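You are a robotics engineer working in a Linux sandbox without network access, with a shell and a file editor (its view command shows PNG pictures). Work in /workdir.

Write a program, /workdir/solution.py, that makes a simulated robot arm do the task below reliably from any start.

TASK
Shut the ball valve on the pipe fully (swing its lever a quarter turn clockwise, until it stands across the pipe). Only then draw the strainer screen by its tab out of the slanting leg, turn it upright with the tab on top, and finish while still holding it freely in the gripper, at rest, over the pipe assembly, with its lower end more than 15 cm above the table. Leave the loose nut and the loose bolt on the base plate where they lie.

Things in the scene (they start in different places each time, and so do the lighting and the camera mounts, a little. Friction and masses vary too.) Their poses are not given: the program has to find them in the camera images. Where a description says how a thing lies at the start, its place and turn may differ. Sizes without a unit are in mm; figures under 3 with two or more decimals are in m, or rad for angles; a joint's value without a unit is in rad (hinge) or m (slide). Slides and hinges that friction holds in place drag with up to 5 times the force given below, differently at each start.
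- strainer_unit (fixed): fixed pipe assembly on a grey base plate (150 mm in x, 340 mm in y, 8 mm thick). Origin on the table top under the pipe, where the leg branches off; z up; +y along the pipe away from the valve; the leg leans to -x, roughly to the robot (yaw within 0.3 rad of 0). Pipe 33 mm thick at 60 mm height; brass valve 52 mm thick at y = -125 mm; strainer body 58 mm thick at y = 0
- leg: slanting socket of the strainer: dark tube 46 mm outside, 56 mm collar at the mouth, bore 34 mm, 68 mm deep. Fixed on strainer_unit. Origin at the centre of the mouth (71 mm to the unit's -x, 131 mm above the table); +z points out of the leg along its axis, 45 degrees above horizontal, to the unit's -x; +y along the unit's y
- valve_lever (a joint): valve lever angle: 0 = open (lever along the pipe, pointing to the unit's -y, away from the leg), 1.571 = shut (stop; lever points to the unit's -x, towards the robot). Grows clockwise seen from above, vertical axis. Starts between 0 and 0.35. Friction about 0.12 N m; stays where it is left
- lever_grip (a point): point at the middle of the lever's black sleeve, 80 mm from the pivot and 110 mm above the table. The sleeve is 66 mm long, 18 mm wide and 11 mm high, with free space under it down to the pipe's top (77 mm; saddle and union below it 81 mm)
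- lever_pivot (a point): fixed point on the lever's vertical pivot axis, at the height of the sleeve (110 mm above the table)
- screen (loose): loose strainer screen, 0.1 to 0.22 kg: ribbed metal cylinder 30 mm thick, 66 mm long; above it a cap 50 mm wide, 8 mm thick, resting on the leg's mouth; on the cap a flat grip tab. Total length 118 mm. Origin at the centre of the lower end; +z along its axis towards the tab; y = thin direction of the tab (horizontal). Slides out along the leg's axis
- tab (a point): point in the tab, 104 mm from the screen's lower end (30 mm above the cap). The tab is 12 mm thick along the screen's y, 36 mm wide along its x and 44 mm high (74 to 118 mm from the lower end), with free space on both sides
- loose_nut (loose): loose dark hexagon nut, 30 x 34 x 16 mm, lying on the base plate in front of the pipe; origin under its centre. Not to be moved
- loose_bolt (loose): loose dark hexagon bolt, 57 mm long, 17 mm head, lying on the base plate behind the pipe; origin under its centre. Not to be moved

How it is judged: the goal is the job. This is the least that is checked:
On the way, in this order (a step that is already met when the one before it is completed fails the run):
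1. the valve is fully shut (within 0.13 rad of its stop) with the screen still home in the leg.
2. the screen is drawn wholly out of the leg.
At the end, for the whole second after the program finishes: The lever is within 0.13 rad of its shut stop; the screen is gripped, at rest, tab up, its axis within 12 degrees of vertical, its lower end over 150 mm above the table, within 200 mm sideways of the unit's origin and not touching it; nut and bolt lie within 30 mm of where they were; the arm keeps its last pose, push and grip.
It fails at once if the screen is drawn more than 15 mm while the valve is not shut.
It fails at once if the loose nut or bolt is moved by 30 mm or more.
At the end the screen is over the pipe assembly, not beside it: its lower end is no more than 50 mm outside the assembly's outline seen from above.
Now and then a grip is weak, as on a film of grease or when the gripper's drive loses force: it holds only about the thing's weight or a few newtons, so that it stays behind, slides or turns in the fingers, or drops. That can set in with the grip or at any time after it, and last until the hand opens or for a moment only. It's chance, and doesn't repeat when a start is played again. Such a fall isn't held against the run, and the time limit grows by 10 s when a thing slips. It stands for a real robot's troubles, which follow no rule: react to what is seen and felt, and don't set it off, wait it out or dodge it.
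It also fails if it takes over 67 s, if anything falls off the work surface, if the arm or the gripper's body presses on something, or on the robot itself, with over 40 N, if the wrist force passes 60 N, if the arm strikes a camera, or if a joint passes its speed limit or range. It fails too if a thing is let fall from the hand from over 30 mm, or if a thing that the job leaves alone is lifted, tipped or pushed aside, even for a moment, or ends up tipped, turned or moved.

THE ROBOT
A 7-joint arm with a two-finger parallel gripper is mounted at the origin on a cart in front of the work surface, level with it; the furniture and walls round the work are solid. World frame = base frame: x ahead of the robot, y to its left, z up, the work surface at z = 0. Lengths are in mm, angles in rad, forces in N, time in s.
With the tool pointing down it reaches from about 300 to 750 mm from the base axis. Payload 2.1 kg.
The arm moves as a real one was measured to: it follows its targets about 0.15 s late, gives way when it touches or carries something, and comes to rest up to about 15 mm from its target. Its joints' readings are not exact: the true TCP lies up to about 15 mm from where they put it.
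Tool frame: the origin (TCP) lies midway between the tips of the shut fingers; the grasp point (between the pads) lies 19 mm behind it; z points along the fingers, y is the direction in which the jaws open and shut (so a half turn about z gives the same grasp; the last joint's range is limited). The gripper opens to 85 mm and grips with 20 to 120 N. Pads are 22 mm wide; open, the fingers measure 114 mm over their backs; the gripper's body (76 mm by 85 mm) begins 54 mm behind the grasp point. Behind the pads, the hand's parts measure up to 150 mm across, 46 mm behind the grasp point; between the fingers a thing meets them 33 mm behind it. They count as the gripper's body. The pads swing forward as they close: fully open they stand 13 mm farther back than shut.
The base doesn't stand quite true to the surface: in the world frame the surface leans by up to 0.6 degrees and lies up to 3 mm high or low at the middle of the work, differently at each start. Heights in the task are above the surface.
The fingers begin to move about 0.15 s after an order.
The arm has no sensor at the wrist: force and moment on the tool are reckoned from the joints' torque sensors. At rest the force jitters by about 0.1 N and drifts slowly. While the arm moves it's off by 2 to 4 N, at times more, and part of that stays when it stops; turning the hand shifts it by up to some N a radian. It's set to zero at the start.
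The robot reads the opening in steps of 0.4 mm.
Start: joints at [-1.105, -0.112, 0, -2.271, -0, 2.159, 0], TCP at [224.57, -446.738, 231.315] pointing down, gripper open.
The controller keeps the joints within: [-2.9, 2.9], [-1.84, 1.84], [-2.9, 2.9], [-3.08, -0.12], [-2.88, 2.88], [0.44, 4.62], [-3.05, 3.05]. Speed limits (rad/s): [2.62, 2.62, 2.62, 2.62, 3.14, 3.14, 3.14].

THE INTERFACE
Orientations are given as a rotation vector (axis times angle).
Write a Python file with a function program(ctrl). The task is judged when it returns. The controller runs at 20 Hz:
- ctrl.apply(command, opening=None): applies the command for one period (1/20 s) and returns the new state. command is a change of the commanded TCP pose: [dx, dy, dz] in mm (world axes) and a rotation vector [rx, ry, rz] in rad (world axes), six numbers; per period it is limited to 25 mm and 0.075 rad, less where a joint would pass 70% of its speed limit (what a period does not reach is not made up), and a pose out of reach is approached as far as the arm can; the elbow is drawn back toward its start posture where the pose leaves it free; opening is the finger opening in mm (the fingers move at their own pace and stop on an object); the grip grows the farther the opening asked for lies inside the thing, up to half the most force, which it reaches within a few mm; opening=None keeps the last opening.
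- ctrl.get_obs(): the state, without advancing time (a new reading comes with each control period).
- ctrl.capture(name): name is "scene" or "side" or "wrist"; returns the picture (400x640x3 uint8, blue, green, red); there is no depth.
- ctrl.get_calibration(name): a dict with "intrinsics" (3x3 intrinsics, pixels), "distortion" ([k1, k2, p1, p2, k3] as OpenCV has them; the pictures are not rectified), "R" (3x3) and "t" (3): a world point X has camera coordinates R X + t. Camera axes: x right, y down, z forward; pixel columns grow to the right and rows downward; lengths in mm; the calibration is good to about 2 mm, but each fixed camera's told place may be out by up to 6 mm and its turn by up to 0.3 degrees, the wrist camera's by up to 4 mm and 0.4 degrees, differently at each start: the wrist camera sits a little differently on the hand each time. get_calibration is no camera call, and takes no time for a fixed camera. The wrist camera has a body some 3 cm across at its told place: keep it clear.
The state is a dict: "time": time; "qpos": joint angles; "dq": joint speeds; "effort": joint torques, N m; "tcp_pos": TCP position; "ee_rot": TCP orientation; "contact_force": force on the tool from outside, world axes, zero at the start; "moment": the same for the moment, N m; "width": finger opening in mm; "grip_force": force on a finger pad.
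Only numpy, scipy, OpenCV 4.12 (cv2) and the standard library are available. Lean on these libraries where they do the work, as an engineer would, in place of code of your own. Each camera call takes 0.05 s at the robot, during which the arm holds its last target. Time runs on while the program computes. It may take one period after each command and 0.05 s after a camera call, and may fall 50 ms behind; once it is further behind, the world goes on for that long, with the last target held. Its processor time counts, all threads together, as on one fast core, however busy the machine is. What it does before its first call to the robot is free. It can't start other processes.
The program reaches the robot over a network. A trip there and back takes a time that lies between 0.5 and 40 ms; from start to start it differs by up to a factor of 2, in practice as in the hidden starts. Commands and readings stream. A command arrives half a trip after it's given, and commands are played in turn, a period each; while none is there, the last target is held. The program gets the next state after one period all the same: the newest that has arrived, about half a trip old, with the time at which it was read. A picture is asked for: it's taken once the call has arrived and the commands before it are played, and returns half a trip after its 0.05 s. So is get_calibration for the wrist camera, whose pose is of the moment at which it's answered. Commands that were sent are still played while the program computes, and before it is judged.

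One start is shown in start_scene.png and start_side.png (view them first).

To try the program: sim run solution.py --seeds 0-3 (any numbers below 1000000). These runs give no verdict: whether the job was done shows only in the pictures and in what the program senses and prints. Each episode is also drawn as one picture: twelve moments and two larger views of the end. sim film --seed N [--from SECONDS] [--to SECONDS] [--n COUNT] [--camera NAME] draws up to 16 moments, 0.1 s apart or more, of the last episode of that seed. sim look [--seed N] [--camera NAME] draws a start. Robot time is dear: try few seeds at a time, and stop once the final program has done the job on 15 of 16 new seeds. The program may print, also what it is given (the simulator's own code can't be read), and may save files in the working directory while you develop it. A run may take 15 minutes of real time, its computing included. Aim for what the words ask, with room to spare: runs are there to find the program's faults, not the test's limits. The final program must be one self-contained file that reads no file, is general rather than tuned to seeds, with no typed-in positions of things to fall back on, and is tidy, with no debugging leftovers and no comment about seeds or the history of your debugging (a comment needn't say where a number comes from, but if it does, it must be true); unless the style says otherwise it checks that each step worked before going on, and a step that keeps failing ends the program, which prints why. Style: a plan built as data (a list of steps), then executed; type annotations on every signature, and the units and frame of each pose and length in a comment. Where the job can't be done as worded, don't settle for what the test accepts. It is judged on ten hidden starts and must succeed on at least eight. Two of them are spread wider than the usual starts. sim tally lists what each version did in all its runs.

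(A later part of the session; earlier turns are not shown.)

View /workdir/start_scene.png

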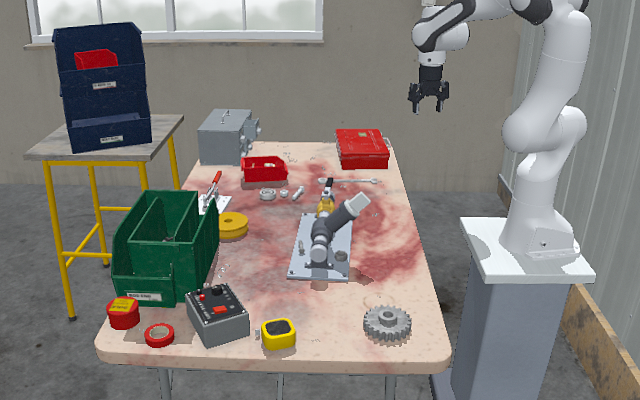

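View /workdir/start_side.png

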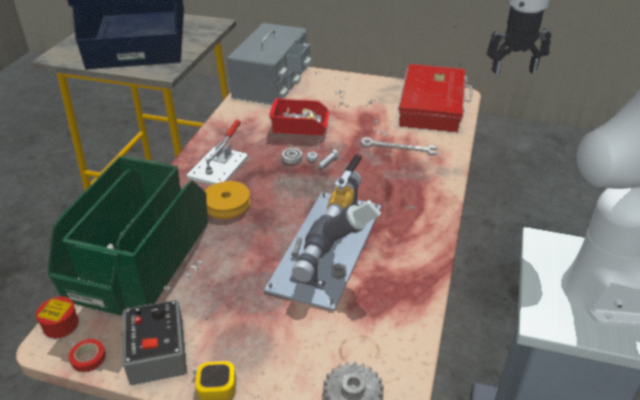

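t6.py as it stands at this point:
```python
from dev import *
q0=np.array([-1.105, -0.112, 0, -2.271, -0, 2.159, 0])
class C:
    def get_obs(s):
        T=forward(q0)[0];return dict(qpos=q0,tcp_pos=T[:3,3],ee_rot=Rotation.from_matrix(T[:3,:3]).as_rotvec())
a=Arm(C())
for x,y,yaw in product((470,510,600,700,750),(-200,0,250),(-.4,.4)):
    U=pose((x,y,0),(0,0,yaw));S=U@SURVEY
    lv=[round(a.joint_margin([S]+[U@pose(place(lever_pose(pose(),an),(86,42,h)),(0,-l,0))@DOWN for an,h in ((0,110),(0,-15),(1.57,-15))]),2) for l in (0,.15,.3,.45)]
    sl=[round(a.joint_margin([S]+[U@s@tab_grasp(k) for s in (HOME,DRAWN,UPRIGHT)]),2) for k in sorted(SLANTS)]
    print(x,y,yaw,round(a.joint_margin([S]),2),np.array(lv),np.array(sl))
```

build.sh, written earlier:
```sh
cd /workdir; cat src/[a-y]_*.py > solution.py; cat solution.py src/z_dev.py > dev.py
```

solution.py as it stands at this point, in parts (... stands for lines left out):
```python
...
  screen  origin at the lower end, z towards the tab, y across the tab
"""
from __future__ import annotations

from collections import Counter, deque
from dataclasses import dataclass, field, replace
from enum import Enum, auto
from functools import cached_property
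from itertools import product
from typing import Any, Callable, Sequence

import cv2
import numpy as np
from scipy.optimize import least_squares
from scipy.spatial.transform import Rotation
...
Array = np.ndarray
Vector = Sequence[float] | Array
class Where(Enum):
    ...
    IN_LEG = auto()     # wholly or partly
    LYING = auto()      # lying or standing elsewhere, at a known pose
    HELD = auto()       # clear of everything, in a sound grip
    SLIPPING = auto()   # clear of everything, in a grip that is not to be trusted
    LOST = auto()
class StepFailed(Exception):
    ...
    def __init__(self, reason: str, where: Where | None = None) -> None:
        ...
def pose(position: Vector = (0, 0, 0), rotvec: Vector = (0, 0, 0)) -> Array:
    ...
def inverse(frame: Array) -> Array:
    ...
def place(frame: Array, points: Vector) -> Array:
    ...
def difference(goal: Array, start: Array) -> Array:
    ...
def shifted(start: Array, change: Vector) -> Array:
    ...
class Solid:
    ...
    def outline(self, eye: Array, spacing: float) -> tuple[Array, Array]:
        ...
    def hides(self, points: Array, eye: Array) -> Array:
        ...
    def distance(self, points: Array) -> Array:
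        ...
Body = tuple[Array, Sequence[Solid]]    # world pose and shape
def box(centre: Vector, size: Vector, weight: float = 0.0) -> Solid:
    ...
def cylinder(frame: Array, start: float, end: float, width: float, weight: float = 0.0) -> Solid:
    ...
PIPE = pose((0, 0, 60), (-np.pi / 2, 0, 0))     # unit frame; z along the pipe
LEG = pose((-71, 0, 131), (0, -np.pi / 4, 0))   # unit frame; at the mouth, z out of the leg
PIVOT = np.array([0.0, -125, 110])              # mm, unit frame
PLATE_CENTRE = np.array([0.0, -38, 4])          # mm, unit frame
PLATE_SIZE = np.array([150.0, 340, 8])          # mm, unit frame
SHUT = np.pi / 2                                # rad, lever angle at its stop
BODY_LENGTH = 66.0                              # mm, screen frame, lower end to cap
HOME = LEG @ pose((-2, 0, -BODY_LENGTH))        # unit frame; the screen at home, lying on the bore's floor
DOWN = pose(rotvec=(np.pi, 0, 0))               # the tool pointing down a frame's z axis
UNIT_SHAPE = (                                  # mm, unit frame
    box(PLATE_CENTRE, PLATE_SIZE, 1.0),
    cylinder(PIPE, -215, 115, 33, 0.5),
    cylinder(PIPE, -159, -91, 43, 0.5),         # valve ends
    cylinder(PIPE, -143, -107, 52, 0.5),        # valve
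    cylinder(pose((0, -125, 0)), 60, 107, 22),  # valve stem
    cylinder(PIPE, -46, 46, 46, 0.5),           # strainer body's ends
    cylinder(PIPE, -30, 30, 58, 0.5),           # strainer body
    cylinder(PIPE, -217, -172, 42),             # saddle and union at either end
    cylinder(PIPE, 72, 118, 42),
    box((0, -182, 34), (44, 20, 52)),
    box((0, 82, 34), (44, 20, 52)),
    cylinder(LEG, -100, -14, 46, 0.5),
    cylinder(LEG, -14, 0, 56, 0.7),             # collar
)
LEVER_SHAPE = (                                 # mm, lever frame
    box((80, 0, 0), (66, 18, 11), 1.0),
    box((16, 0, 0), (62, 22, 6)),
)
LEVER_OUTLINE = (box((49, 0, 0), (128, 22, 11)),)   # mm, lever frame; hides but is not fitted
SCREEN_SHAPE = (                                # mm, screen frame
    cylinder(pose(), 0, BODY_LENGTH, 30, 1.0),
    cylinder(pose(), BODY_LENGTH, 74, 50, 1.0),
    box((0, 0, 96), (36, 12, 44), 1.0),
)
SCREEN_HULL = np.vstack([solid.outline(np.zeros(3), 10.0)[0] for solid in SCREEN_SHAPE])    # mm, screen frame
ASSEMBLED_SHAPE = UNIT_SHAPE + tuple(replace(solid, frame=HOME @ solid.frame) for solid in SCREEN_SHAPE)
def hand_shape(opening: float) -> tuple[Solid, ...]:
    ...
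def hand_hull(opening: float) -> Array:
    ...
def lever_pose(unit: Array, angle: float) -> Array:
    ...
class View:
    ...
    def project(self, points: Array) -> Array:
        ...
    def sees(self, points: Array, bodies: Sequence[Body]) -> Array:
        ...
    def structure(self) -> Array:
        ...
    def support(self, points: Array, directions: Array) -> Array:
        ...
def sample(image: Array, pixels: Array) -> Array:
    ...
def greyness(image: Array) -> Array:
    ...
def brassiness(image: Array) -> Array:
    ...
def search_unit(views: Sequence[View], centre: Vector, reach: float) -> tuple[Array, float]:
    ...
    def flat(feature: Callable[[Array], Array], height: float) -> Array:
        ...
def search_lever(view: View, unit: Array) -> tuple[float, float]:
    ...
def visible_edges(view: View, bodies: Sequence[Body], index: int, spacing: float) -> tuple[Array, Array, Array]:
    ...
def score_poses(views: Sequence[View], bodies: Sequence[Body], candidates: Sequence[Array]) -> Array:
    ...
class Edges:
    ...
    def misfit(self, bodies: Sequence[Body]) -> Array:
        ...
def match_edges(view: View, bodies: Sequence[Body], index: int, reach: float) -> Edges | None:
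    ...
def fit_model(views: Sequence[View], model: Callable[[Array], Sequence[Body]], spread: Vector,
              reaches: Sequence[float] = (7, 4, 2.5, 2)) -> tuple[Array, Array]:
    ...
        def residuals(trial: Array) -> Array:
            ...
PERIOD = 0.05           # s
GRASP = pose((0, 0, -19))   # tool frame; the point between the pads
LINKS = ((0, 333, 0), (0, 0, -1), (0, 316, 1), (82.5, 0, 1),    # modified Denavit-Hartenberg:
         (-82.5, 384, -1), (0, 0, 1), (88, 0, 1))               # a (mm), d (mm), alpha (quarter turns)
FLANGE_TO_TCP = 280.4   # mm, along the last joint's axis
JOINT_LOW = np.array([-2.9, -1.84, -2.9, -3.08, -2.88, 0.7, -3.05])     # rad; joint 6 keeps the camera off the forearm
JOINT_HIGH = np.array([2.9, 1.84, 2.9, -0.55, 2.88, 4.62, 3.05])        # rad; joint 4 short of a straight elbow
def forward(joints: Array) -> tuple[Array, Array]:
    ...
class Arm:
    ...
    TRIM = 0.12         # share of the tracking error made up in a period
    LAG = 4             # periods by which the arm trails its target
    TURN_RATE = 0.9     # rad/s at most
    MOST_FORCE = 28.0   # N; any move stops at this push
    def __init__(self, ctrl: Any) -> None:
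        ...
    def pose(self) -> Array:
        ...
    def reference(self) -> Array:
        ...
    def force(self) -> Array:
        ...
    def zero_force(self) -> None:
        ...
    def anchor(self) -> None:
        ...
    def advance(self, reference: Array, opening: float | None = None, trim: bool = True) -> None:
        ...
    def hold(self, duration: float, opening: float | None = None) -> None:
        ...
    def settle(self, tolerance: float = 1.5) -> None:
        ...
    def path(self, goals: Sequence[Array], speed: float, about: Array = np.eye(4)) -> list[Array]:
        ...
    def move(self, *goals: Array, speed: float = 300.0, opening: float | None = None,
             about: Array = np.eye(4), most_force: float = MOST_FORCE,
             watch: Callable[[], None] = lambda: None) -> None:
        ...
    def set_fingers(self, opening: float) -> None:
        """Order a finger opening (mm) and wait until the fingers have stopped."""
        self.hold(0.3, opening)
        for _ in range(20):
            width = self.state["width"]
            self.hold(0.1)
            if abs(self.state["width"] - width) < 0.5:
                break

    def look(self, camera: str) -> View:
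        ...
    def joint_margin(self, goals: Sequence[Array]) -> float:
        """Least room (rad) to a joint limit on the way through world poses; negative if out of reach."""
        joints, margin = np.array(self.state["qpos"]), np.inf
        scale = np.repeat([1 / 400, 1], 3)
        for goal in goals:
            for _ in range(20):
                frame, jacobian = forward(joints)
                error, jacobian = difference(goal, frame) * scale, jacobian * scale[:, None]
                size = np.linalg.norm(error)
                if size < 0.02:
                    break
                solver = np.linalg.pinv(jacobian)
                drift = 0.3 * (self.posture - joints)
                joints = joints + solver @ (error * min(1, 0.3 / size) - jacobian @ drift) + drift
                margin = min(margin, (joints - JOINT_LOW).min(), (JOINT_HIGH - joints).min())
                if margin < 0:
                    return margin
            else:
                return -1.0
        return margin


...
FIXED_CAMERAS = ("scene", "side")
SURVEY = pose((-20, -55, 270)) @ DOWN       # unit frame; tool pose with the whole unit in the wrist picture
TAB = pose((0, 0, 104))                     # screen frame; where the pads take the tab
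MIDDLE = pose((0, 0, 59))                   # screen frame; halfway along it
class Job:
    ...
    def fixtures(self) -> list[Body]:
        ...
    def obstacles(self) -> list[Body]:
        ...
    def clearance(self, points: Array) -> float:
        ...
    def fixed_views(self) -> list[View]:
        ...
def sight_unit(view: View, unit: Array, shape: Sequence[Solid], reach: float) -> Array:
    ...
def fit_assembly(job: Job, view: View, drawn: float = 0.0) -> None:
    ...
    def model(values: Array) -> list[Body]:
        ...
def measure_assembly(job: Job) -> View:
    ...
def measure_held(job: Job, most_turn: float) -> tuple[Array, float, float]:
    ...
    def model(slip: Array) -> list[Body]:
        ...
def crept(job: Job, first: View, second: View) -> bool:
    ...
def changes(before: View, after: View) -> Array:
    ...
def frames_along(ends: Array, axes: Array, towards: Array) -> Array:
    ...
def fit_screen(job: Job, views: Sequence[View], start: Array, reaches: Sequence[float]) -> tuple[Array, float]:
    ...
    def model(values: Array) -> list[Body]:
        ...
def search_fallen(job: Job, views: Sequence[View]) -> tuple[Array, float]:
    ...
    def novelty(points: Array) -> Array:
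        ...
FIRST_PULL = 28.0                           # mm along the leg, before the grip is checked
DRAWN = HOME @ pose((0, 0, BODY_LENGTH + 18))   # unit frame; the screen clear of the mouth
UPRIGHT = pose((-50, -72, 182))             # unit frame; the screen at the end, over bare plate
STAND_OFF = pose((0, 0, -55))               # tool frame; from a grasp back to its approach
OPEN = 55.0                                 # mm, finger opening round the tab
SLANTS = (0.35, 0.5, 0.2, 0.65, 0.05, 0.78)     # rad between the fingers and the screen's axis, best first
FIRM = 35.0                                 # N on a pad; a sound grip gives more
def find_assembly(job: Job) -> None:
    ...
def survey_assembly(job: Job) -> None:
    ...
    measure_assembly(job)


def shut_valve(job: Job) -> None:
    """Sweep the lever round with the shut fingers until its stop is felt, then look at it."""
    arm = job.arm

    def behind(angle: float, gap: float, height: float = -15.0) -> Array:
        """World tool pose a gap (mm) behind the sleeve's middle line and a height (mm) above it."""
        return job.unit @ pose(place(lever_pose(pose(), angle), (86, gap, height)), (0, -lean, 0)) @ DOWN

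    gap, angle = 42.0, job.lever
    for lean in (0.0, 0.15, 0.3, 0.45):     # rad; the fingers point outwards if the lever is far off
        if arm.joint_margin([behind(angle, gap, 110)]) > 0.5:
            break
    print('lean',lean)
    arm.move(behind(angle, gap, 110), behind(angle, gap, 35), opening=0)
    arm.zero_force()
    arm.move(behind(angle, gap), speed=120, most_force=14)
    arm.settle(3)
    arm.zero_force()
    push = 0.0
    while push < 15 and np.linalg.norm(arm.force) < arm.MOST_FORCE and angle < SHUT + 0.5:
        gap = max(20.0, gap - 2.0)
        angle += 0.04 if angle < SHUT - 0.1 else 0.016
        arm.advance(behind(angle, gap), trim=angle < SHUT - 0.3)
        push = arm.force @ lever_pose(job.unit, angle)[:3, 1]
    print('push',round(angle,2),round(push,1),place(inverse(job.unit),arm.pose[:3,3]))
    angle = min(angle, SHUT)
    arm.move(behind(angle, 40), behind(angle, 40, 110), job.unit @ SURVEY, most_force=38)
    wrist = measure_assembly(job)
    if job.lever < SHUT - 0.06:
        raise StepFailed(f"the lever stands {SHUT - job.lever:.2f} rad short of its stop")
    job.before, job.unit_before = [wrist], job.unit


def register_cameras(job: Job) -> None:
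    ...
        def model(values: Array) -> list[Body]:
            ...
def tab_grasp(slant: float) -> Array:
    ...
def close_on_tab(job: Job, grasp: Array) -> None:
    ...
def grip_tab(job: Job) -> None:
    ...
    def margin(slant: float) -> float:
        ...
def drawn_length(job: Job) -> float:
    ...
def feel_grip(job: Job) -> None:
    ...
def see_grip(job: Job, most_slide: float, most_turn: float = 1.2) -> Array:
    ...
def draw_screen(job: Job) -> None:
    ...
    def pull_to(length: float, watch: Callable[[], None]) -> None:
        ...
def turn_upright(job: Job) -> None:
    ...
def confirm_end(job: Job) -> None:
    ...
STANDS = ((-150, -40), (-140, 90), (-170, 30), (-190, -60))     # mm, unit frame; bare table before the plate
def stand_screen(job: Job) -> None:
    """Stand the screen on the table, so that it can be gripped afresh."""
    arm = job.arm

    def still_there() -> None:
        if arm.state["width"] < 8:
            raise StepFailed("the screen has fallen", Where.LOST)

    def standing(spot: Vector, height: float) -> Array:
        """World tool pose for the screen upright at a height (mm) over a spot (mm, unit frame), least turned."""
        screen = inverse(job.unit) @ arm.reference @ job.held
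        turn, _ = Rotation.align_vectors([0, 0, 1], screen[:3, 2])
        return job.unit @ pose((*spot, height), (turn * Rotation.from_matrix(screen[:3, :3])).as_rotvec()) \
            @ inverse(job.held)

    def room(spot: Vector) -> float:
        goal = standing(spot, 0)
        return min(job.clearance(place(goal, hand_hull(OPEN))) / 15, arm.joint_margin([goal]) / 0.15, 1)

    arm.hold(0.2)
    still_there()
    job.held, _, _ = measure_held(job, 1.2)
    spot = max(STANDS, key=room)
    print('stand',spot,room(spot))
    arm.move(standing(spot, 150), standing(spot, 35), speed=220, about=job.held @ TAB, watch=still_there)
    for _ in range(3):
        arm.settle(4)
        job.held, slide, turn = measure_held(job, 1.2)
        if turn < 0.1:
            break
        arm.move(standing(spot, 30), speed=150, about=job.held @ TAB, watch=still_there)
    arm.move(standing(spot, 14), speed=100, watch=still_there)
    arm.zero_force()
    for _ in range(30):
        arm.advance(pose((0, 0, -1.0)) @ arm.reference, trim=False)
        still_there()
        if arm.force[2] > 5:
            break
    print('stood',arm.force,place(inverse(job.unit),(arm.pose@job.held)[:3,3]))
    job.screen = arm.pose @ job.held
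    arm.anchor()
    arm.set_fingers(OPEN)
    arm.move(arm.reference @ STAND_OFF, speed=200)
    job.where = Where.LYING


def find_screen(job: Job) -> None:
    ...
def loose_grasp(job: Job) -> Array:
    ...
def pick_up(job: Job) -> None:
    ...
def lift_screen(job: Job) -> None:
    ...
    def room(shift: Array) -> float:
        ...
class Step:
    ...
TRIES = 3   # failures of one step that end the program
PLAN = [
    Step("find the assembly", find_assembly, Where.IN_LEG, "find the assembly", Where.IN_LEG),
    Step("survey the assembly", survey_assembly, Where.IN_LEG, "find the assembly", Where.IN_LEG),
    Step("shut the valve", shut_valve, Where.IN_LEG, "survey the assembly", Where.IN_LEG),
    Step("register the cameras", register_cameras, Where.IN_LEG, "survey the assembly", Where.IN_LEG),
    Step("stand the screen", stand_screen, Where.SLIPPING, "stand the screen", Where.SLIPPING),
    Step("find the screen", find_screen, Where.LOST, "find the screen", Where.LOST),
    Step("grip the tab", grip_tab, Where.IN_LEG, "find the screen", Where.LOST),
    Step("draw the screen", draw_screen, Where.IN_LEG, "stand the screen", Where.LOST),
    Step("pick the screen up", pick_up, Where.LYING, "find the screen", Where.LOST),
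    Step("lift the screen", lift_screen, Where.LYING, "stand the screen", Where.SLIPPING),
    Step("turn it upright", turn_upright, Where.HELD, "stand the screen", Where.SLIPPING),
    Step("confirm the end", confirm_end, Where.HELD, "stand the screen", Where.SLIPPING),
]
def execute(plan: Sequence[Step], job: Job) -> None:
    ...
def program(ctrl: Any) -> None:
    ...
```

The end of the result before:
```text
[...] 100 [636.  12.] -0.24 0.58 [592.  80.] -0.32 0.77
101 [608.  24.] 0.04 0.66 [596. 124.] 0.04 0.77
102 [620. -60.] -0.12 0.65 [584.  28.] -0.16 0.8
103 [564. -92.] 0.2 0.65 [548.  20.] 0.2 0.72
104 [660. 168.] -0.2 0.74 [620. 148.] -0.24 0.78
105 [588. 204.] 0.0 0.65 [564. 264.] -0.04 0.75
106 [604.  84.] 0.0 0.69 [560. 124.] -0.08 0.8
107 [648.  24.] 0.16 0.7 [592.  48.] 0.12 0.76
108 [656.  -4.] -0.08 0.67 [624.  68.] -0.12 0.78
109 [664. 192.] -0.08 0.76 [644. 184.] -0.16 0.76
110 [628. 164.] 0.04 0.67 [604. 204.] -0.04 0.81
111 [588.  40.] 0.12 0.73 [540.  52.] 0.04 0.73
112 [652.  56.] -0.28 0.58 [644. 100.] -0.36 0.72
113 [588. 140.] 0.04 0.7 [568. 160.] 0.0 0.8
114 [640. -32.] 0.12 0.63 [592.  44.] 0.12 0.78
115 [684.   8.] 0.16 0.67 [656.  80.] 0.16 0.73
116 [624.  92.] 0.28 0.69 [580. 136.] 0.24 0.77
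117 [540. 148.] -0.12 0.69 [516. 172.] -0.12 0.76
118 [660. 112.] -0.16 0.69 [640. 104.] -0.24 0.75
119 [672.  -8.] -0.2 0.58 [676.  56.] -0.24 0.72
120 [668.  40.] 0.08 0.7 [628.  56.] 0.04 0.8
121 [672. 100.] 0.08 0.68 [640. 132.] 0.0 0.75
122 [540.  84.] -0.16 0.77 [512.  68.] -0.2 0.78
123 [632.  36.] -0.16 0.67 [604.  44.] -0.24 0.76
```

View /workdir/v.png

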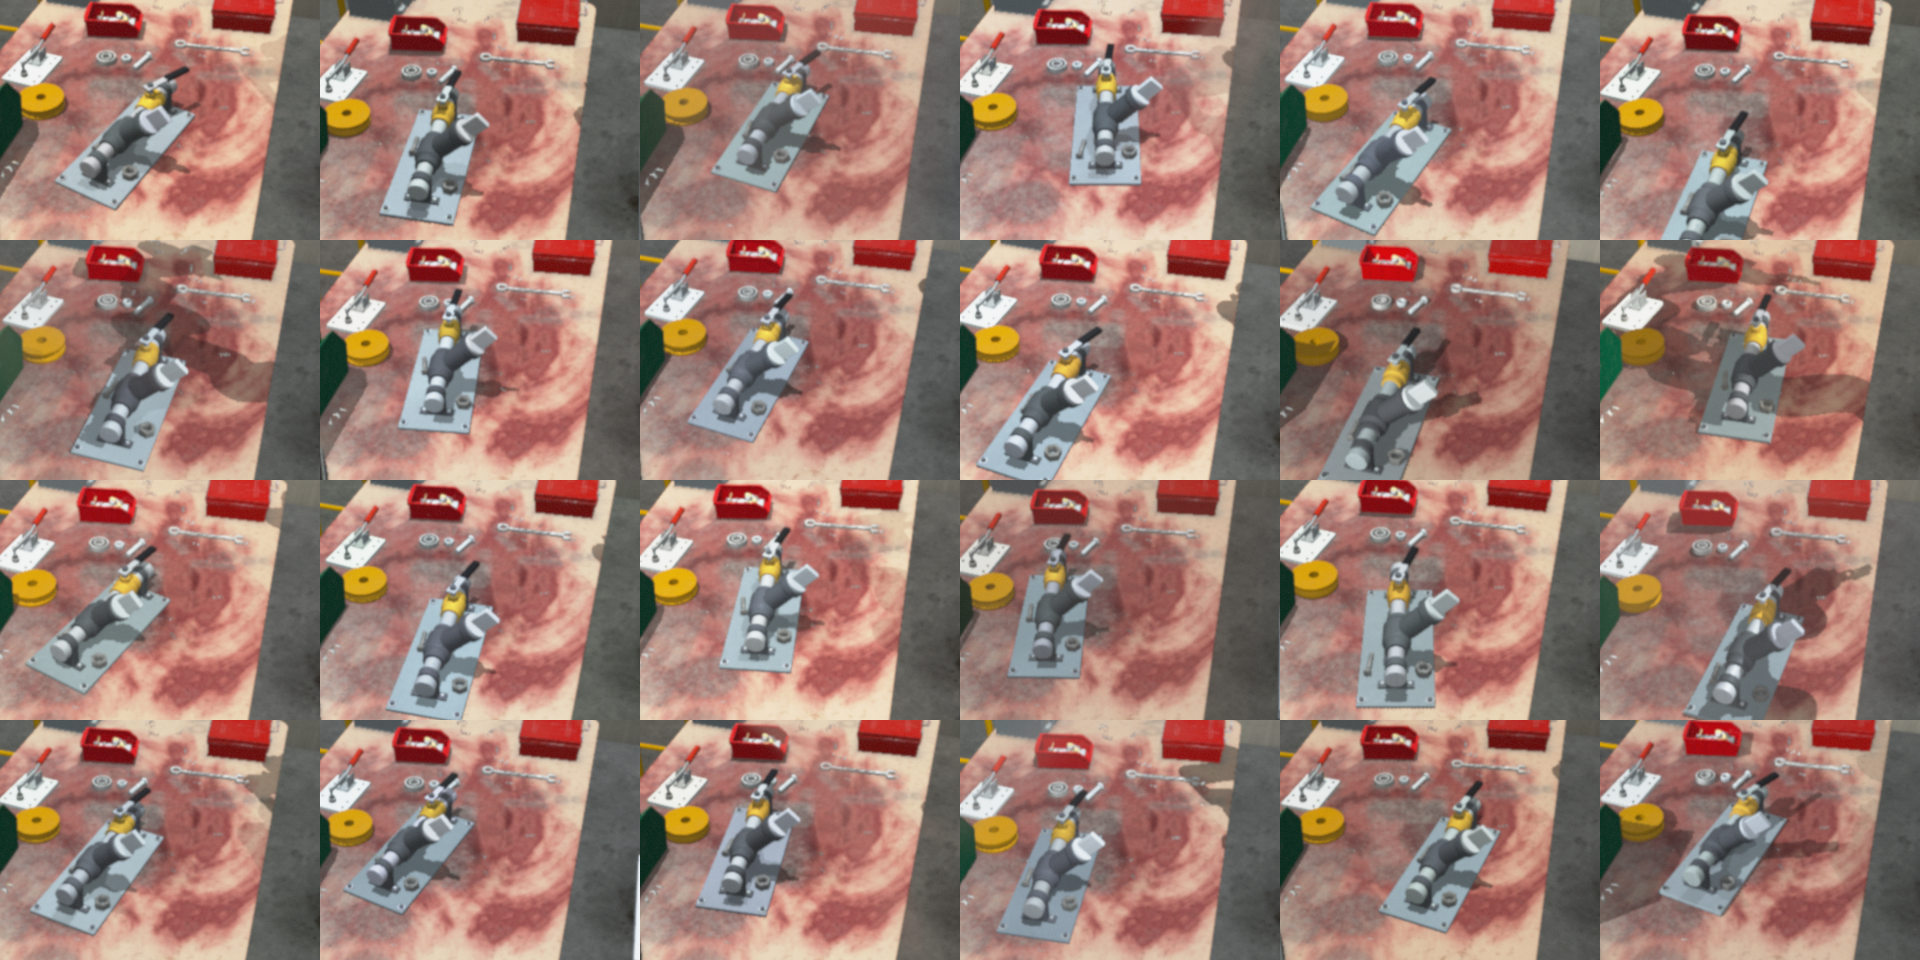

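```bash
cd /workdir; python3 - <<'E'
import re
s=open('src/c_arm.py').read()
s=s.replace("for _ in range(20):\n                frame, jacobian","for _ in range(30):\n                frame, jacobian")
s=s.replace('''                drift = 0.3 * (self.posture - joints)
                joints = joints + solver @ (error * min(1, 0.3 / size) - jacobian @ drift) + drift
''','''                drift = 0.15 * (self.posture - joints)      # the controller draws the elbow back
                step = solver @ (error * min(1, 0.3 / size) - jacobian @ drift) + drift
                joints = joints + step * min(1, 0.25 / abs(step).max(), 0.12 / (step[3] + 1e-9) if step[3] > 0 else 1)
''').replace(", 0.12 / (step[3] + 1e-9) if step[3] > 0 else 1)",")")
open('src/c_arm.py','w').write(s)
s=open('src/d_job.py').read()
a=s.index("    def behind(");b=s.index("    arm.move(behind(angle, gap, 110), behind")
s=s[:a]+'''    def pusher(lean: float, angle: float, gap: float, height: float = -15.0) -> Array:
        """World tool pose a gap (mm) behind the sleeve's middle line and a height (mm) above it.

        The fingers lean (rad) away from the robot, which lengthens the arm's reach.
        """
        return job.unit @ pose(place(lever_pose(pose(), angle), (86, gap, height)), (0, -lean, 0)) @ DOWN

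    gap, angle = 42.0, job.lever
    lean = max((0.0, 0.15, 0.3, 0.45), key=lambda lean: min(0.45, arm.joint_margin(
        [pusher(lean, angle, gap, 110), pusher(lean, SHUT, gap)])))
    behind = partial(pusher, lean)
    print('lean',lean)
'''+s[b:]
open('src/d_job.py','w').write(s)
s=open('src/a_base.py').read()
s=s.replace("import cached_property","import cached_property, partial")
open('src/a_base.py','w').write(s)
for f in ('src/d_job.py','src/e_plan.py'):
    L=[]
    for l in open(f).read().split('\n'):
        if re.match(r"\s*(print\('|dbg\(|for \w+ in \S+: dbg\(|print\(step.name)",l): l+='  #D'
        L.append(l)
    open(f,'w').write('\n'.join(L))
E
echo 'cd /workdir; cat src/[a-y]_*.py src/z_dev.py > dev.py; cat src/[a-y]_*.py | grep -v "#D$" > solution.py' > build.sh; sh build.sh; python3 t6.py; sed -n '/knowing the scene/,$p' solution.py
```

```text
470 -200 -0.4 0.73 [0.53 0.41 0.32 0.36] [-0.01 -0.   -0.01  0.07  0.2   0.31]
470 -200 0.4 0.78 [0.78 0.78 0.78 0.78] [0.33 0.33 0.33 0.37 0.42 0.47]
470 0 -0.4 0.48 [ 0.19  0.07 -0.04 -0.02] [-0.06 -0.04 -0.02  0.07  0.17  0.26]
470 0 0.4 0.58 [0.58 0.56 0.5  0.49] [-0.06 -0.02 -0.02  0.06  0.16  0.25]
470 250 -0.4 0.29 [ 0.21  0.11  0.04 -0.02] [0.29 0.29 0.29 0.29 0.29 0.29]
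470 250 0.4 0.37 [0.37 0.37 0.34 0.23] [-0.   -0.02  0.03  0.16  0.28  0.37]
510 -200 -0.4 0.76 [0.64 0.5  0.39 0.43] [-0.08 -0.06  0.05  0.18  0.3   0.38]
510 -200 0.4 0.8 [0.7 0.8 0.8 0.8] [0.38 0.39 0.42 0.46 0.51 0.52]
510 0 -0.4 0.54 [ 0.31  0.18  0.07 -0.02] [-0.02 -0.02  0.06  0.17  0.28  0.36]
510 0 0.4 0.62 [0.62 0.62 0.59 0.57] [-0.    0.01  0.08  0.17  0.27  0.36]
510 250 -0.4 0.34 [0.32 0.21 0.14 0.08] [0.34 0.34 0.34 0.34 0.34 0.34]
510 250 0.4 0.42 [0.42 0.42 0.42 0.33] [-0.02  0.01  0.13  0.25  0.37  0.3 ]
600 -200 -0.4 0.8 [0.8  0.74 0.61 0.5 ] [ 0.14  0.2   0.31  0.42  0.32 -0.13]
600 -200 0.4 0.82 [-0.2   0.13  0.49  0.69] [ 0.57  0.6   0.63  0.53  0.21 -0.05]
600 0 -0.4 0.63 [0.58 0.44 0.33 0.38] [0.14 0.22 0.3  0.4  0.52 0.37]
600 0 0.4 0.7 [0.63 0.7  0.7  0.7 ] [0.29 0.31 0.36 0.43 0.4  0.2 ]
600 250 -0.4 0.44 [0.44 0.44 0.42 0.41] [0.44 0.44 0.44 0.44 0.44 0.44]
600 250 0.4 0.51 [0.51 0.51 0.51 0.51] [ 0.2   0.25  0.38  0.48 -0.05 -0.19]
700 -200 -0.4 0.79 [0.38 0.74 0.79 0.78] [ 0.43  0.54  0.15 -0.11 -0.05 -0.21]
700 -200 0.4 0.45 [-0.05 -0.05 -0.05 -0.22] [ 0.45 -0.16 -0.15 -0.11 -0.05 -0.15]
700 0 -0.4 0.71 [0.71 0.71 0.65 0.58] [ 0.58  0.58  0.62  0.32 -0.24 -0.13]
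700 0 0.4 0.75 [-0.21 -0.21  0.38  0.68] [ 0.41  0.28  0.12 -0.05 -0.05 -0.17]
700 250 -0.4 0.54 [0.54 0.54 0.54 0.54] [ 0.54  0.54  0.54  0.27 -0.03 -0.2 ]
700 250 0.4 0.59 [-0.13  0.19  0.59  0.59] [ 0.46  0.34 -0.22 -0.16 -0.1  -0.02]
750 -200 -0.4 0.44 [-0.06  0.37  0.44  0.44] [ 0.44  0.1  -0.1  -0.05 -0.24 -0.16]
750 -200 0.4 -0.24 [-0.24 -0.24 -0.24 -0.24] [-0.24 -0.24 -0.24 -0.24 -0.24 -0.24]
750 0 -0.4 0.74 [0.68 0.74 0.74 0.73] [ 0.72  0.65  0.24 -0.03 -0.19 -0.1 ]
750 0 0.4 0.4 [-0.1  -0.1  -0.04  0.17] [ 0.4  -0.06 -0.25 -0.04 -0.23 -0.12]
750 250 -0.4 0.52 [0.52 0.52 0.52 0.52] [ 0.52  0.45 -0.13 -0.1  -0.06 -0.19]
750 250 0.4 -0.0 [-0. -0. -0. -0.] [-0. -0. -0. -0. -0. -0.]
# ------------------------------------------------------- knowing the scene

FIXED_CAMERAS = ("scene", "side")
SURVEY = pose((-20, -55, 270)) @ DOWN       # unit frame; tool pose with the whole unit in the wrist picture
TAB = pose((0, 0, 104))                     # screen frame; where the pads take the tab
MIDDLE = pose((0, 0, 59))                   # screen frame; halfway along it


@dataclass
class Job:
    """The arm and what is known of the scene."""
    arm: Arm
    unit: Array = field(default_factory=pose)       # world pose
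    screen: Array = field(default_factory=pose)     # world pose, while it is not held
    held: Array = field(default_factory=pose)       # tool frame; the screen, while it is held
    where: Where = Where.IN_LEG
    lever: float = 0.0                              # rad
    mouth_seen: dict[str, Array] = field(default_factory=dict)  # mm, world; the leg's mouth to each fixed camera
    before: list[View] = field(default_factory=list)            # all cameras, valve shut and screen home
    unit_before: Array = field(default_factory=pose)            # world pose, as measured then

    def fixtures(self) -> list[Body]:
        return [(self.unit, UNIT_SHAPE), (lever_pose(self.unit, self.lever), LEVER_OUTLINE)]

    def obstacles(self) -> list[Body]:
        """The fixtures as bodies that hide others but are not fitted."""
        return [(frame, [replace(solid, weight=0) for solid in shape]) for frame, shape in self.fixtures()]

    def clearance(self, points: Array) -> float:
        """Least distance (mm) of world points (mm) from the table and the assembly."""
        heights = place(inverse(self.unit), points)[:, 2]
        return min(heights.min(), *(solid.distance(place(inverse(frame), points)).min()
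                                    for frame, shape in self.fixtures() for solid in shape))

    def fixed_views(self) -> list[View]:
        """Pictures from the fixed cameras, placed to agree with the arm on where the leg is."""
        mouth = place(self.unit, LEG[:3, 3])
        views = [self.arm.look(camera) for camera in FIXED_CAMERAS]
        return [replace(view, camera=pose(mouth - self.mouth_seen[camera]) @ view.camera)
                for view, camera in zip(views, FIXED_CAMERAS)]


def sight_unit(view: View, unit: Array, shape: Sequence[Solid], reach: float) -> Array:
    """World pose of the unit, slid across the picture by up to reach (mm) to where its edges fit best."""
    steps = np.linspace(-reach, reach, 19)
    candidates = [pose(view.camera[:3, :2] @ step) @ unit for step in product(steps, steps)]
    return candidates[score_poses([view], [(unit, shape)], candidates).argmax()]


def fit_assembly(job: Job, view: View, drawn: float = 0.0) -> None:
    """Refine the poses of the unit and of the screen, drawn (mm) out of its leg, from a wrist picture."""
    start = sight_unit(view, job.unit, UNIT_SHAPE if drawn else ASSEMBLED_SHAPE, 15)

    def model(values: Array) -> list[Body]:
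        unit = start @ pose(values[:3], values[3:6])
        screen = unit @ HOME @ pose(values[6:9] + (0, 0, drawn), (0, 0, values[9]))
        return [(unit, UNIT_SHAPE), (screen, SCREEN_SHAPE), (lever_pose(unit, job.lever), LEVER_OUTLINE)]

    values, shares = fit_model([view], model, (10, 10, 10, 0.02, 0.02, 0.05, 1, 1, 0.5, 0.1))
    if shares[0] < 0.42 or shares[1] < 0.3:
        raise StepFailed(f"the assembly does not match the picture (unit {shares[0]:.0%}, screen {shares[1]:.0%})")
    (job.unit, _), (job.screen, _), _ = model(values)


def measure_assembly(job: Job) -> View:
    """Measure unit, screen and lever from the survey pose; returns the wrist picture."""
    job.arm.settle(8)
    view = job.arm.look("wrist")
    job.lever, _ = search_lever(view, job.unit)
    fit_assembly(job, view)
    angle, score = search_lever(view, job.unit)
    if score < 0.2:
        raise StepFailed(f"the lever's sleeve is not seen (score {score:.2f})")
    values, _ = fit_model([view], lambda v: [(lever_pose(job.unit, angle + v[0]), LEVER_SHAPE)], (0.05,), (3, 2))
    job.lever = angle + values[0]
    return view


def measure_held(job: Job, most_turn: float) -> tuple[Array, float, float]:
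    """Find the held screen with the fixed cameras, turned between the pads by up to most_turn (rad).

    Returns its pose in the tool frame, and how far it has slid out (mm) and turned (rad) from job.held.
    """
    views = job.fixed_views()
    tab, jaws = job.arm.pose @ job.held @ TAB, job.arm.pose[:3, 1]

    def model(slip: Array) -> list[Body]:
        """The scene after a slide (three mm, screen's axes) and a turn (rad) about the jaws' axis."""
        screen = shifted(tab, np.r_[tab[:3, :3] @ slip[:3], jaws * slip[3]]) @ inverse(TAB)
        return [(screen, SCREEN_SHAPE), *obstacles]

    obstacles = job.obstacles()
    turns = np.arange(-most_turn, most_turn + 0.01, 0.08)
    slips = np.array(list(product(range(-12, 13, 4), [0], range(-32, 13, 4), turns)))
    scores = score_poses(views, model(np.zeros(4)), [model(slip)[0][0] for slip in slips])
    slip = slips[(scores - 0.0008 * np.linalg.norm(slips * (1, 1, 1, 40), axis=1)).argmax()]
    values, shares = fit_model(views, lambda v: model(slip + v), (4, 4, 4, 0.1 if most_turn else 1e-3), (2.5, 2))
    slip = slip + values
    return inverse(job.arm.pose) @ model(slip * (1, 0, 1, 1))[0][0], float(-slip[2]), float(abs(slip[3]))


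def crept(job: Job, first: View, second: View) -> bool:
    """Whether the held screen's edges have moved between two wrist pictures."""
    hand = first.hand[0]
    early, late = (match_edges(view, [(hand @ job.held, SCREEN_SHAPE)], 0, 8)
                   for view in (first, replace(first, image=second.image)))
    if early is None or late is None:
        return False
    clear = (abs(early.normals[:, 1]) > 0.7) & (np.minimum(early.weights, late.weights) > 0.5)
    return clear.sum() >= 4 and np.median(np.linalg.norm(early.found - late.found, axis=1)[clear]) > 0.6


def changes(before: View, after: View) -> Array:
    """Picture of where something grey (1) has appeared, allowing for a small shift of the camera."""
    corners = np.array(list(product((400.0, 700.0), (-200.0, 200.0), (0.0,))))   # mm, world; on the table
    warp = cv2.getPerspectiveTransform(*(view.project(corners).astype(np.float32) for view in (before, after)))
    old = cv2.warpPerspective(before.image, warp, after.image.shape[1::-1], borderMode=cv2.BORDER_REPLICATE)
    near = np.ones((3, 3), np.uint8)
    beyond = np.maximum(after.image - cv2.dilate(old, near), cv2.erode(old, near) - after.image).max(-1)
    return cv2.blur((np.clip(beyond / 10 - 0.7, 0, 1) * np.minimum(2 * greyness(after.image), 1)), (5, 5))


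def frames_along(ends: Array, axes: Array, towards: Array) -> Array:
    """World poses with origins at ends (mm), z along axes and x as near as can be to `towards`."""
    y = np.cross(axes, towards)
    y /= np.linalg.norm(y, axis=1, keepdims=True)
    frames = np.tile(np.eye(4), (len(ends), 1, 1))
    frames[:, :3] = np.stack([np.cross(y, axes), y, axes, ends], axis=-1)
    return frames


def fit_screen(job: Job, views: Sequence[View], start: Array, reaches: Sequence[float]) -> tuple[Array, float]:
    """World pose of the loose screen, fitted from a nearby one, and its edge support (0 to 1)."""
    obstacles = job.obstacles()

    def model(values: Array) -> list[Body]:
        return [(start @ MIDDLE @ pose(values[:3], values[3:]) @ inverse(MIDDLE), SCREEN_SHAPE), *obstacles]

    values, _ = fit_model(views, model, (5, 5, 5, 0.1, 0.1, 0.3), reaches)
    bodies = model(values)
    return bodies[0][0], float(score_poses(views, bodies, [bodies[0][0]])[0])


def search_fallen(job: Job, views: Sequence[View]) -> tuple[Array, float]:
    """World pose of the screen outside the leg and its edge support, from pictures taken as job.before was."""
    maps = [changes(before, after) for before, after in zip(job.before, views)]
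    vacated = place(job.unit @ HOME, SCREEN_HULL[SCREEN_HULL[:, 2] > BODY_LENGTH - 1])
    for change, view in zip(maps, views):
        cv2.fillConvexPoly(change, cv2.convexHull(view.project(vacated).round().astype(np.int32)), 0)

    def novelty(points: Array) -> Array:
        """Mean change over the pictures at rows of world points (mm)."""
        return np.mean([cv2.remap(change, view.project(points.reshape(-1, 3)).reshape(*points.shape[:2], 2)
                                  .astype(np.float32), None, cv2.INTER_LINEAR)
                        for change, view in zip(maps, views)], 0)

    grid = np.stack(np.meshgrid(np.arange(-380, 280, 6), np.arange(-450, 400, 6), 0), -1)[:, :, 0]  # mm, unit frame
    votes = np.max([novelty(place(job.unit, grid + (0, 0, height))) for height in (22, 42, 62)], 0)
    spot = grid.reshape(-1, 3)[cv2.GaussianBlur(votes ** 2, (0, 0), 3).argmax()]

    # Height of its middle (mm) and rise of its axis (rad): on table or plate, propped up, standing.
    rests = ((24, 0.15), (32, 0.15), (30, -0.1), (42, 0.45), (54, 0.8), (62, 1.1), (59, 1.56), (67, 1.56))
    offsets = np.arange(-28, 29, 4)
    x, y, yaw, rest = (a.ravel() for a in np.meshgrid(offsets, offsets, np.arange(0, 6.28, 0.157), range(len(rests))))
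    height, rise = np.array(rests)[rest].T
    axes = np.c_[np.cos(yaw) * np.cos(rise), np.sin(yaw) * np.cos(rise), np.sin(rise)] @ job.unit[:3, :3].T
    ends = place(job.unit, spot + np.c_[x, y, height]) - MIDDLE[2, 3] * axes
    spine = ends[:, None] + np.arange(6, 118, 21)[:, None] * axes[:, None]
    cover = novelty(spine.reshape(len(offsets) ** 2, -1, 3)).reshape(len(ends), -1).mean(1)
    likely = np.argsort(-cover)[:1500]
    ends, axes, scores = ends[likely], axes[likely], 0.5 * cover[likely]

    rims = [solid.outline(np.array([800.0, 0, 50]), 7.0) for solid in SCREEN_SHAPE[:2]]   # as seen from its +x
    points, directions = (np.vstack([rim[i] for rim in rims]) for i in (0, 1))
    points, directions = points[points[:, 0] > -1], directions[points[:, 0] > -1]
    for view in views:
        turns = frames_along(ends, axes, view.camera[:3, 3] - ends)[:, :3, :3].transpose(0, 2, 1)
        scores += view.support(points @ turns + ends[:, None], directions @ turns).mean(1) / len(views)

    fits = []
    for _ in range(3):
        best = scores.argmax()
        frame = frames_along(ends[[best]], axes[[best]], np.array([0.0, 0, 1]))[0]
        rolls = [frame @ pose(rotvec=(0, 0, roll)) for roll in np.arange(0, np.pi, np.pi / 6)]
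        frame = max(rolls, key=lambda roll: score_poses(views, [(roll, SCREEN_SHAPE)], [roll])[0])
        fits.append(fit_screen(job, views, frame, (4, 2.5, 2)))
        scores[(axes @ axes[best] > 0.9) & (np.linalg.norm(ends - ends[best], axis=1) < 25)] = -1
    return max(fits, key=lambda fit: fit[1])


# ------------------------------------------------------------ the main steps

FIRST_PULL = 28.0                           # mm along the leg, before the grip is checked
DRAWN = HOME @ pose((0, 0, BODY_LENGTH + 18))   # unit frame; the screen clear of the mouth
UPRIGHT = pose((-50, -72, 182))             # unit frame; the screen at the end, over bare plate
STAND_OFF = pose((0, 0, -55))               # tool frame; from a grasp back to its approach
OPEN = 55.0                                 # mm, finger opening round the tab
SLANTS = (0.35, 0.5, 0.2, 0.65, 0.05, 0.78)     # rad between the fingers and the screen's axis, best first
FIRM = 35.0                                 # N on a pad; a sound grip gives more


def find_assembly(job: Job) -> None:
    """Search the arm's workspace with the fixed cameras."""
    views = [job.arm.look(camera) for camera in FIXED_CAMERAS]
    job.unit, score = search_unit(views, centre=(560, 0), reach=340)
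    if score < 0.3:
        raise StepFailed(f"no pipe assembly is seen (score {score:.2f})")


def survey_assembly(job: Job) -> None:
    """Measure the assembly from above with the wrist camera."""
    arm = job.arm
    rise = max(0.0, (job.unit @ SURVEY)[2, 3] - 50 - arm.reference[2, 3])
    arm.move(pose((0, 0, rise)) @ arm.reference, job.unit @ SURVEY, speed=380, opening=85)
    arm.hold(0.15)
    job.unit, _ = search_unit([arm.look("wrist")], job.unit[:2, 3], reach=48)
    measure_assembly(job)


def shut_valve(job: Job) -> None:
    """Sweep the lever round with the shut fingers until its stop is felt, then look at it."""
    arm = job.arm

    def pusher(lean: float, angle: float, gap: float, height: float = -15.0) -> Array:
        """World tool pose a gap (mm) behind the sleeve's middle line and a height (mm) above it.

        The fingers lean (rad) away from the robot, which lengthens the arm's reach.
        """
        return job.unit @ pose(place(lever_pose(pose(), angle), (86, gap, height)), (0, -lean, 0)) @ DOWN
< truncated lines 260-290 >
...s: Array) -> list[Body]:
            return [(start @ pose(values[:3], values[3:]), ASSEMBLED_SHAPE)]

        values, shares = fit_model([view], model, (5, 5, 5, 0.015, 0.015, 0.015), (3, 2))
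        job.mouth_seen[camera] = place(model(values)[0][0], LEG[:3, 3])
        if shares[0] < 0.4:
            raise StepFailed(f"the {camera} camera does not show the assembly where it is")
    job.before[1:] = job.fixed_views()


def tab_grasp(slant: float) -> Array:
    """Screen-frame tool pose on the tab, slanted (rad) from the screen's axis towards its +x."""
    return TAB @ pose(rotvec=(0, slant, 0)) @ DOWN @ inverse(GRASP)


def close_on_tab(job: Job, grasp: Array) -> None:
    """Go in to a screen-frame tool pose on the tab, shut the fingers and feel the grip."""
    arm = job.arm
    arm.zero_force()
    arm.move(job.screen @ grasp, speed=110, most_force=14)
    arm.settle()
    arm.zero_force()
    job.held = inverse(arm.pose) @ job.screen
    arm.set_fingers(0)
    arm.anchor()
    if not 8 <= arm.state["width"] <= 42 or arm.state["grip_force"] < FIRM:
        raise StepFailed(f"poor grip ({arm.state['width']:.0f} mm, {arm.state['grip_force']:.0f} N)")


def grip_tab(job: Job) -> None:
    """Take the tab at a slant that suits the arm's reach, after a second look from close by."""
    arm = job.arm

    def margin(slant: float) -> float:
        goals = [job.unit @ screen @ tab_grasp(slant) for screen in (HOME, DRAWN, UPRIGHT)]
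        return arm.joint_margin(goals)

    slant = next((slant for slant in SLANTS if margin(slant) > 0.3), None) or max(SLANTS, key=margin)
    grasp = tab_grasp(slant)
    drawn = (inverse(job.unit @ HOME) @ job.screen)[2, 3]
    arm.move(job.screen @ grasp @ STAND_OFF, speed=220, opening=OPEN)
    arm.settle(4)
    fit_assembly(job, arm.look("wrist"), drawn if drawn > 3 else 0.0)
    close_on_tab(job, grasp)


def drawn_length(job: Job) -> float:
    """How far (mm) the held screen's lower end is out from its home."""
    return float((inverse(job.unit @ HOME) @ job.arm.pose @ job.held)[2, 3])


def feel_grip(job: Job) -> None:
    """Fail if the fingers hold nothing, or hold it weakly."""
    if job.arm.state["width"] < 8:
        raise StepFailed("the fingers have shut on nothing", Where.LOST)
    if job.arm.state["grip_force"] < FIRM:
        raise StepFailed(f"the grip has dropped to {job.arm.state['grip_force']:.0f} N", Where.SLIPPING)


def see_grip(job: Job, most_slide: float, most_turn: float = 1.2) -> Array:
    """Tool-frame pose of the screen as seen; fails if it slid over most_slide (mm) or has turned."""
    seen, slide, turn = measure_held(job, most_turn)
    feel_grip(job)
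    if slide > most_slide or turn > 0.22:
        raise StepFailed(f"the tab slid {slide:.0f} mm and turned {turn:.2f} rad in the fingers", Where.SLIPPING)
    return seen


def draw_screen(job: Job) -> None:
    """Pull along the leg, and see that the screen comes along while the leg would still catch it."""
    arm = job.arm
    axis = (job.unit @ LEG)[:3, 2]

    def pull_to(length: float, watch: Callable[[], None]) -> None:
        """Move until the screen is a length (mm) out from its home."""
        arm.move(pose(axis * (length - drawn_length(job))) @ arm.reference, speed=140, most_force=22, watch=watch)
        arm.hold(0.15)

    try:
        pull_to(drawn_length(job) + FIRST_PULL, lambda: feel_grip(job))
        see_grip(job, most_slide=8, most_turn=0.0)
        pull_to(BODY_LENGTH + 20, lambda: feel_grip(job))
        seen = see_grip(job, most_slide=11)
        if (inverse(job.unit @ LEG) @ arm.pose @ seen)[2, 3] < 5:
            raise StepFailed("the screen is not clear of the leg")
    except StepFailed as failure:
        if failure.where is Where.LOST:
            raise
        arm.hold(0.15)
        job.held, _, _ = measure_held(job, 1.2 if drawn_length(job) > BODY_LENGTH - 10 else 0.0)
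        end = (inverse(job.unit @ LEG) @ arm.pose @ job.held)[:3, 3]     # mm, leg frame
        if end[2] > 2 or np.hypot(*end[:2]) > 25:
            raise StepFailed(str(failure), Where.SLIPPING) from failure
        arm.anchor()
        pull_to(min(drawn_length(job), 2), lambda: None)
        arm.set_fingers(OPEN)
        job.screen = job.unit @ HOME
        raise StepFailed(f"{failure}; the screen is put back", Where.IN_LEG) from failure
    job.where = Where.HELD


def turn_upright(job: Job) -> None:
    """Carry the screen to its upright place, turning the hand no more than the arm's reach asks."""
    arm = job.arm
    goals = [job.unit @ UPRIGHT @ pose(rotvec=(0, 0, turn)) @ inverse(job.held)
             for turn in np.arange(0, 2 * np.pi, np.pi / 6)]
    goals.sort(key=lambda goal: np.linalg.norm(difference(goal, arm.reference)[3:]))
    goal = next((goal for goal in goals if arm.joint_margin([goal]) > 0.1), None)
    if goal is None:
        raise StepFailed("the screen cannot be held upright in this grip", Where.SLIPPING)
    halfway = shifted(arm.reference @ job.held, difference(goal @ job.held, arm.reference @ job.held) / 2)
    swerve = pose((job.unit @ LEG)[:3, 2] * 15)     # world; keeps the lower end off the leg's mouth
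    arm.move(swerve @ halfway @ inverse(job.held), goal, speed=220, about=job.held @ TAB,
             watch=lambda: feel_grip(job))
    arm.settle(7)


def confirm_end(job: Job) -> None:
    """See that the screen is held still, upright, high enough and over the plate."""
    arm = job.arm
    first = arm.look("wrist")
    seen = see_grip(job, most_slide=13)
    if crept(job, first, arm.look("wrist")):
        raise StepFailed("the screen creeps in the fingers", Where.SLIPPING)
    feel_grip(job)
    screen = arm.pose @ seen
    lean, end = np.arccos(min(screen[2, 2], 1)), place(inverse(job.unit), screen[:3, 3])
    report = f"the screen leans {np.degrees(lean):.0f} degrees, its lower end {end[2]:.0f} mm above the table"
    if lean > 0.12 or end[2] < 165 or (abs(end - PLATE_CENTRE) > PLATE_SIZE / 2)[:2].any():
        job.held = seen
        raise StepFailed(report, Where.HELD)
    print(f"done: the lever is at {job.lever:.2f} rad, {report}")


# ------------------------------------------- the steps after a slip or a fall

STANDS = ((-150, -40), (-140, 90), (-170, 30), (-190, -60))     # mm, unit frame; bare table before the plate


def stand_screen(job: Job) -> None:
    """Stand the screen on the table, so that it can be gripped afresh."""
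    arm = job.arm

    def still_there() -> None:
        if arm.state["width"] < 8:
            raise StepFailed("the screen has fallen", Where.LOST)

    def standing(spot: Vector, height: float) -> Array:
        """World tool pose for the screen upright at a height (mm) over a spot (mm, unit frame), least turned."""
        screen = inverse(job.unit) @ arm.reference @ job.held
        turn, _ = Rotation.align_vectors([0, 0, 1], screen[:3, 2])
        return job.unit @ pose((*spot, height), (turn * Rotation.from_matrix(screen[:3, :3])).as_rotvec()) \
            @ inverse(job.held)

    def room(spot: Vector) -> float:
        goal = standing(spot, 0)
        return min(job.clearance(place(goal, hand_hull(OPEN))) / 15, arm.joint_margin([goal]) / 0.15, 1)

    arm.hold(0.2)
    still_there()
    job.held, _, _ = measure_held(job, 1.2)
    spot = max(STANDS, key=room)
    arm.move(standing(spot, 150), standing(spot, 35), speed=220, about=job.held @ TAB, watch=still_there)
    for _ in range(3):
        arm.settle(4)
        job.held, slide, turn = measure_held(job, 1.2)
        if turn < 0.1:
            break
        arm.move(standing(spot, 30), speed=150, about=job.held @ TAB, watch=still_there)
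    arm.move(standing(spot, 14), speed=100, watch=still_there)
    arm.zero_force()
    for _ in range(30):
        arm.advance(pose((0, 0, -1.0)) @ arm.reference, trim=False)
        still_there()
        if arm.force[2] > 5:
            break
    job.screen = arm.pose @ job.held
    arm.anchor()
    arm.set_fingers(OPEN)
    arm.move(arm.reference @ STAND_OFF, speed=200)
    job.where = Where.LYING


def find_screen(job: Job) -> None:
    """Let go, return to the survey pose and look for the screen: in the leg first, then round about."""
    arm = job.arm
    arm.set_fingers(OPEN)
    arm.anchor()
    job.unit, survey = job.unit_before, job.before[0].hand[0]
    back = arm.reference @ STAND_OFF
    arm.move(back, pose((0, 0, max(0.0, survey[2, 3] - 40 - back[2, 3]))) @ back, survey)
    arm.settle(3)
    views = [arm.look("wrist"), *job.fixed_views()]
    homes = [job.unit @ HOME @ pose((0, 0, drawn)) for drawn in range(0, 60, 2)]
    scores = score_poses(views, [(homes[0], SCREEN_SHAPE), *job.obstacles()], homes)
    if scores.max() > 0.42:
        job.screen, job.where = homes[scores.argmax()], Where.IN_LEG
        return
    job.screen, support = search_fallen(job, views)
    if support < 0.36:
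        raise StepFailed("the screen is nowhere to be seen")
    job.where = Where.LYING


def loose_grasp(job: Job) -> Array:
    """Screen-frame tool pose on the tab of the loose screen that is clear of the assembly and in reach."""
    arm, screen = job.arm, job.screen
    if screen[2, 2] > 0.9:      # standing: the pads meet the tab's flat sides
        rolls, slants = [0.0], (0.0, 0.3, -0.3, 0.6, -0.6)
    else:                       # lying: the jaws shut level, whichever way the tab is rolled
        level = np.arctan2(screen[2, 1], screen[2, 0])
        rolls, slants = [level, level + 0.35, level - 0.35], (0.35, 0.7, 1.0, 1.25, 1.55)
    hull = hand_hull(OPEN)
    for least in (8.0, 3.0):
        for roll, slant in product(rolls, slants):
            grasps = [pose(rotvec=(0, 0, roll)) @ tab_grasp(slant) @ pose(rotvec=(0, 0, flip)) for flip in (0, np.pi)]
            grasps.sort(key=lambda grasp: np.linalg.norm(difference(screen @ grasp, arm.reference)[3:]))
            for grasp in grasps:
                goals = [screen @ grasp @ STAND_OFF, screen @ grasp]
                wrist = place(goals[0], (0, 0, -FLANGE_TO_TCP))     # mm, world; kept away from the arm's base
                if (goals[1][2, 2] < -0.75 and np.hypot(*wrist[:2]) > 210
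                        and min(job.clearance(place(goal, hull)) for goal in goals) > least
                        and arm.joint_margin(goals) > 0.12):
                    return grasp
    raise StepFailed("the tab cannot be reached where the screen lies")


def pick_up(job: Job) -> None:
    """Take the loose screen by its tab, after a second look from close by."""
    arm = job.arm
    grasp = loose_grasp(job)
    approach = job.screen @ grasp @ STAND_OFF
    rise = arm.reference[2, 3] - approach[2, 3]
    arm.move(pose((0, 0, max(0.0, rise - 40))) @ approach, approach, opening=OPEN)
    arm.settle(4)
    view = arm.look("wrist")
    slides = np.arange(-21, 22, 2.0)
    candidates = [pose(view.camera[:3, :2] @ slide) @ job.screen for slide in product(slides, slides)]
    scores = score_poses([view], [(job.screen, SCREEN_SHAPE), *job.obstacles()], candidates)
    screen, support = fit_screen(job, [view], candidates[scores.argmax()], (8, 5, 3, 2))
    if support < 0.3:
        raise StepFailed("the screen is not where it was seen")
    if screen[2, 2] <= 0.9:     # the jaws stay level if the tab proves to be rolled otherwise
        screen = frames_along(screen[None, :3, 3], screen[None, :3, 2], job.screen[:3, 0])[0]
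    job.screen = screen
    close_on_tab(job, grasp)
    edgewise = arm.state["width"] > 24      # the jaws have rolled the tab flat against them, or hold its edges
    job.held = frames_along(job.held[None, :3, 3], job.held[None, :3, 2], np.array([0.0, 1, 0]))[0] \
        @ pose(rotvec=(0, 0, 0 if edgewise else np.pi / 2))


def lift_screen(job: Job) -> None:
    """Lift the screen above the assembly, first sliding it out if it lies under the leg or the lever."""
    arm = job.arm
    screen = arm.pose @ job.held
    points = place(screen, SCREEN_HULL)
    top = (job.unit @ UPRIGHT @ TAB)[2, 3] - (screen @ TAB)[2, 3]
    outward = job.unit[:3, 0] * np.sign(place(inverse(job.unit), points)[:, 0].mean())

    def room(shift: Array) -> float:
        return min(10.0, *(job.clearance(points + shift + (0, 0, up)) for up in range(10, 160, 15)))

    shift = max((outward * length + (0, 0, 12) for length in (0, 30, 60, 100)), key=room)
    arm.move(pose(shift) @ arm.reference, pose((*shift[:2], top)) @ arm.reference, speed=220,
             watch=lambda: feel_grip(job))
    job.where = Where.HELD


# ------------------------------------------------------------------ the plan

@dataclass(frozen=True)
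class Step:
    """A step that checks its own effect and raises StepFailed without it."""
    name: str
    act: Callable[[Job], None]
    when: Where         # it is skipped unless the screen is here
    back_to: str        # the step at which the plan goes on after a failure
    leaves: Where       # where the screen is then, unless the failure tells


TRIES = 3   # failures of one step that end the program
PLAN = [
    Step("find the assembly", find_assembly, Where.IN_LEG, "find the assembly", Where.IN_LEG),
    Step("survey the assembly", survey_assembly, Where.IN_LEG, "find the assembly", Where.IN_LEG),
    Step("shut the valve", shut_valve, Where.IN_LEG, "survey the assembly", Where.IN_LEG),
    Step("register the cameras", register_cameras, Where.IN_LEG, "survey the assembly", Where.IN_LEG),
    Step("stand the screen", stand_screen, Where.SLIPPING, "stand the screen", Where.SLIPPING),
    Step("find the screen", find_screen, Where.LOST, "find the screen", Where.LOST),
    Step("grip the tab", grip_tab, Where.IN_LEG, "find the screen", Where.LOST),
    Step("draw the screen", draw_screen, Where.IN_LEG, "stand the screen", Where.LOST),
    Step("pick the screen up", pick_up, Where.LYING, "find the screen", Where.LOST),
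    Step("lift the screen", lift_screen, Where.LYING, "stand the screen", Where.SLIPPING),
    Step("turn it upright", turn_upright, Where.HELD, "stand the screen", Where.SLIPPING),
    Step("confirm the end", confirm_end, Where.HELD, "stand the screen", Where.SLIPPING),
]


def execute(plan: Sequence[Step], job: Job) -> None:
    """Run the steps in turn, going back after a failure, and stop at one that keeps failing."""
    names, failures, index = [step.name for step in plan], Counter(), 0
    while index < len(plan):
        step = plan[index]
        index += 1
        if job.where is not step.when:
            continue
        try:
            step.act(job)
        except StepFailed as failure:
            failures[step.name] += 1
            print(f"{job.arm.state['time']:.1f} s: '{step.name}' failed: {failure}")
            if failures[step.name] >= TRIES:
                print(f"giving up: '{step.name}' has failed {TRIES} times")
                return
            job.where, index = failure.where or step.leaves, names.index(step.back_to)


def program(ctrl: Any) -> None:
    execute(PLAN, Job(Arm(ctrl)))
```

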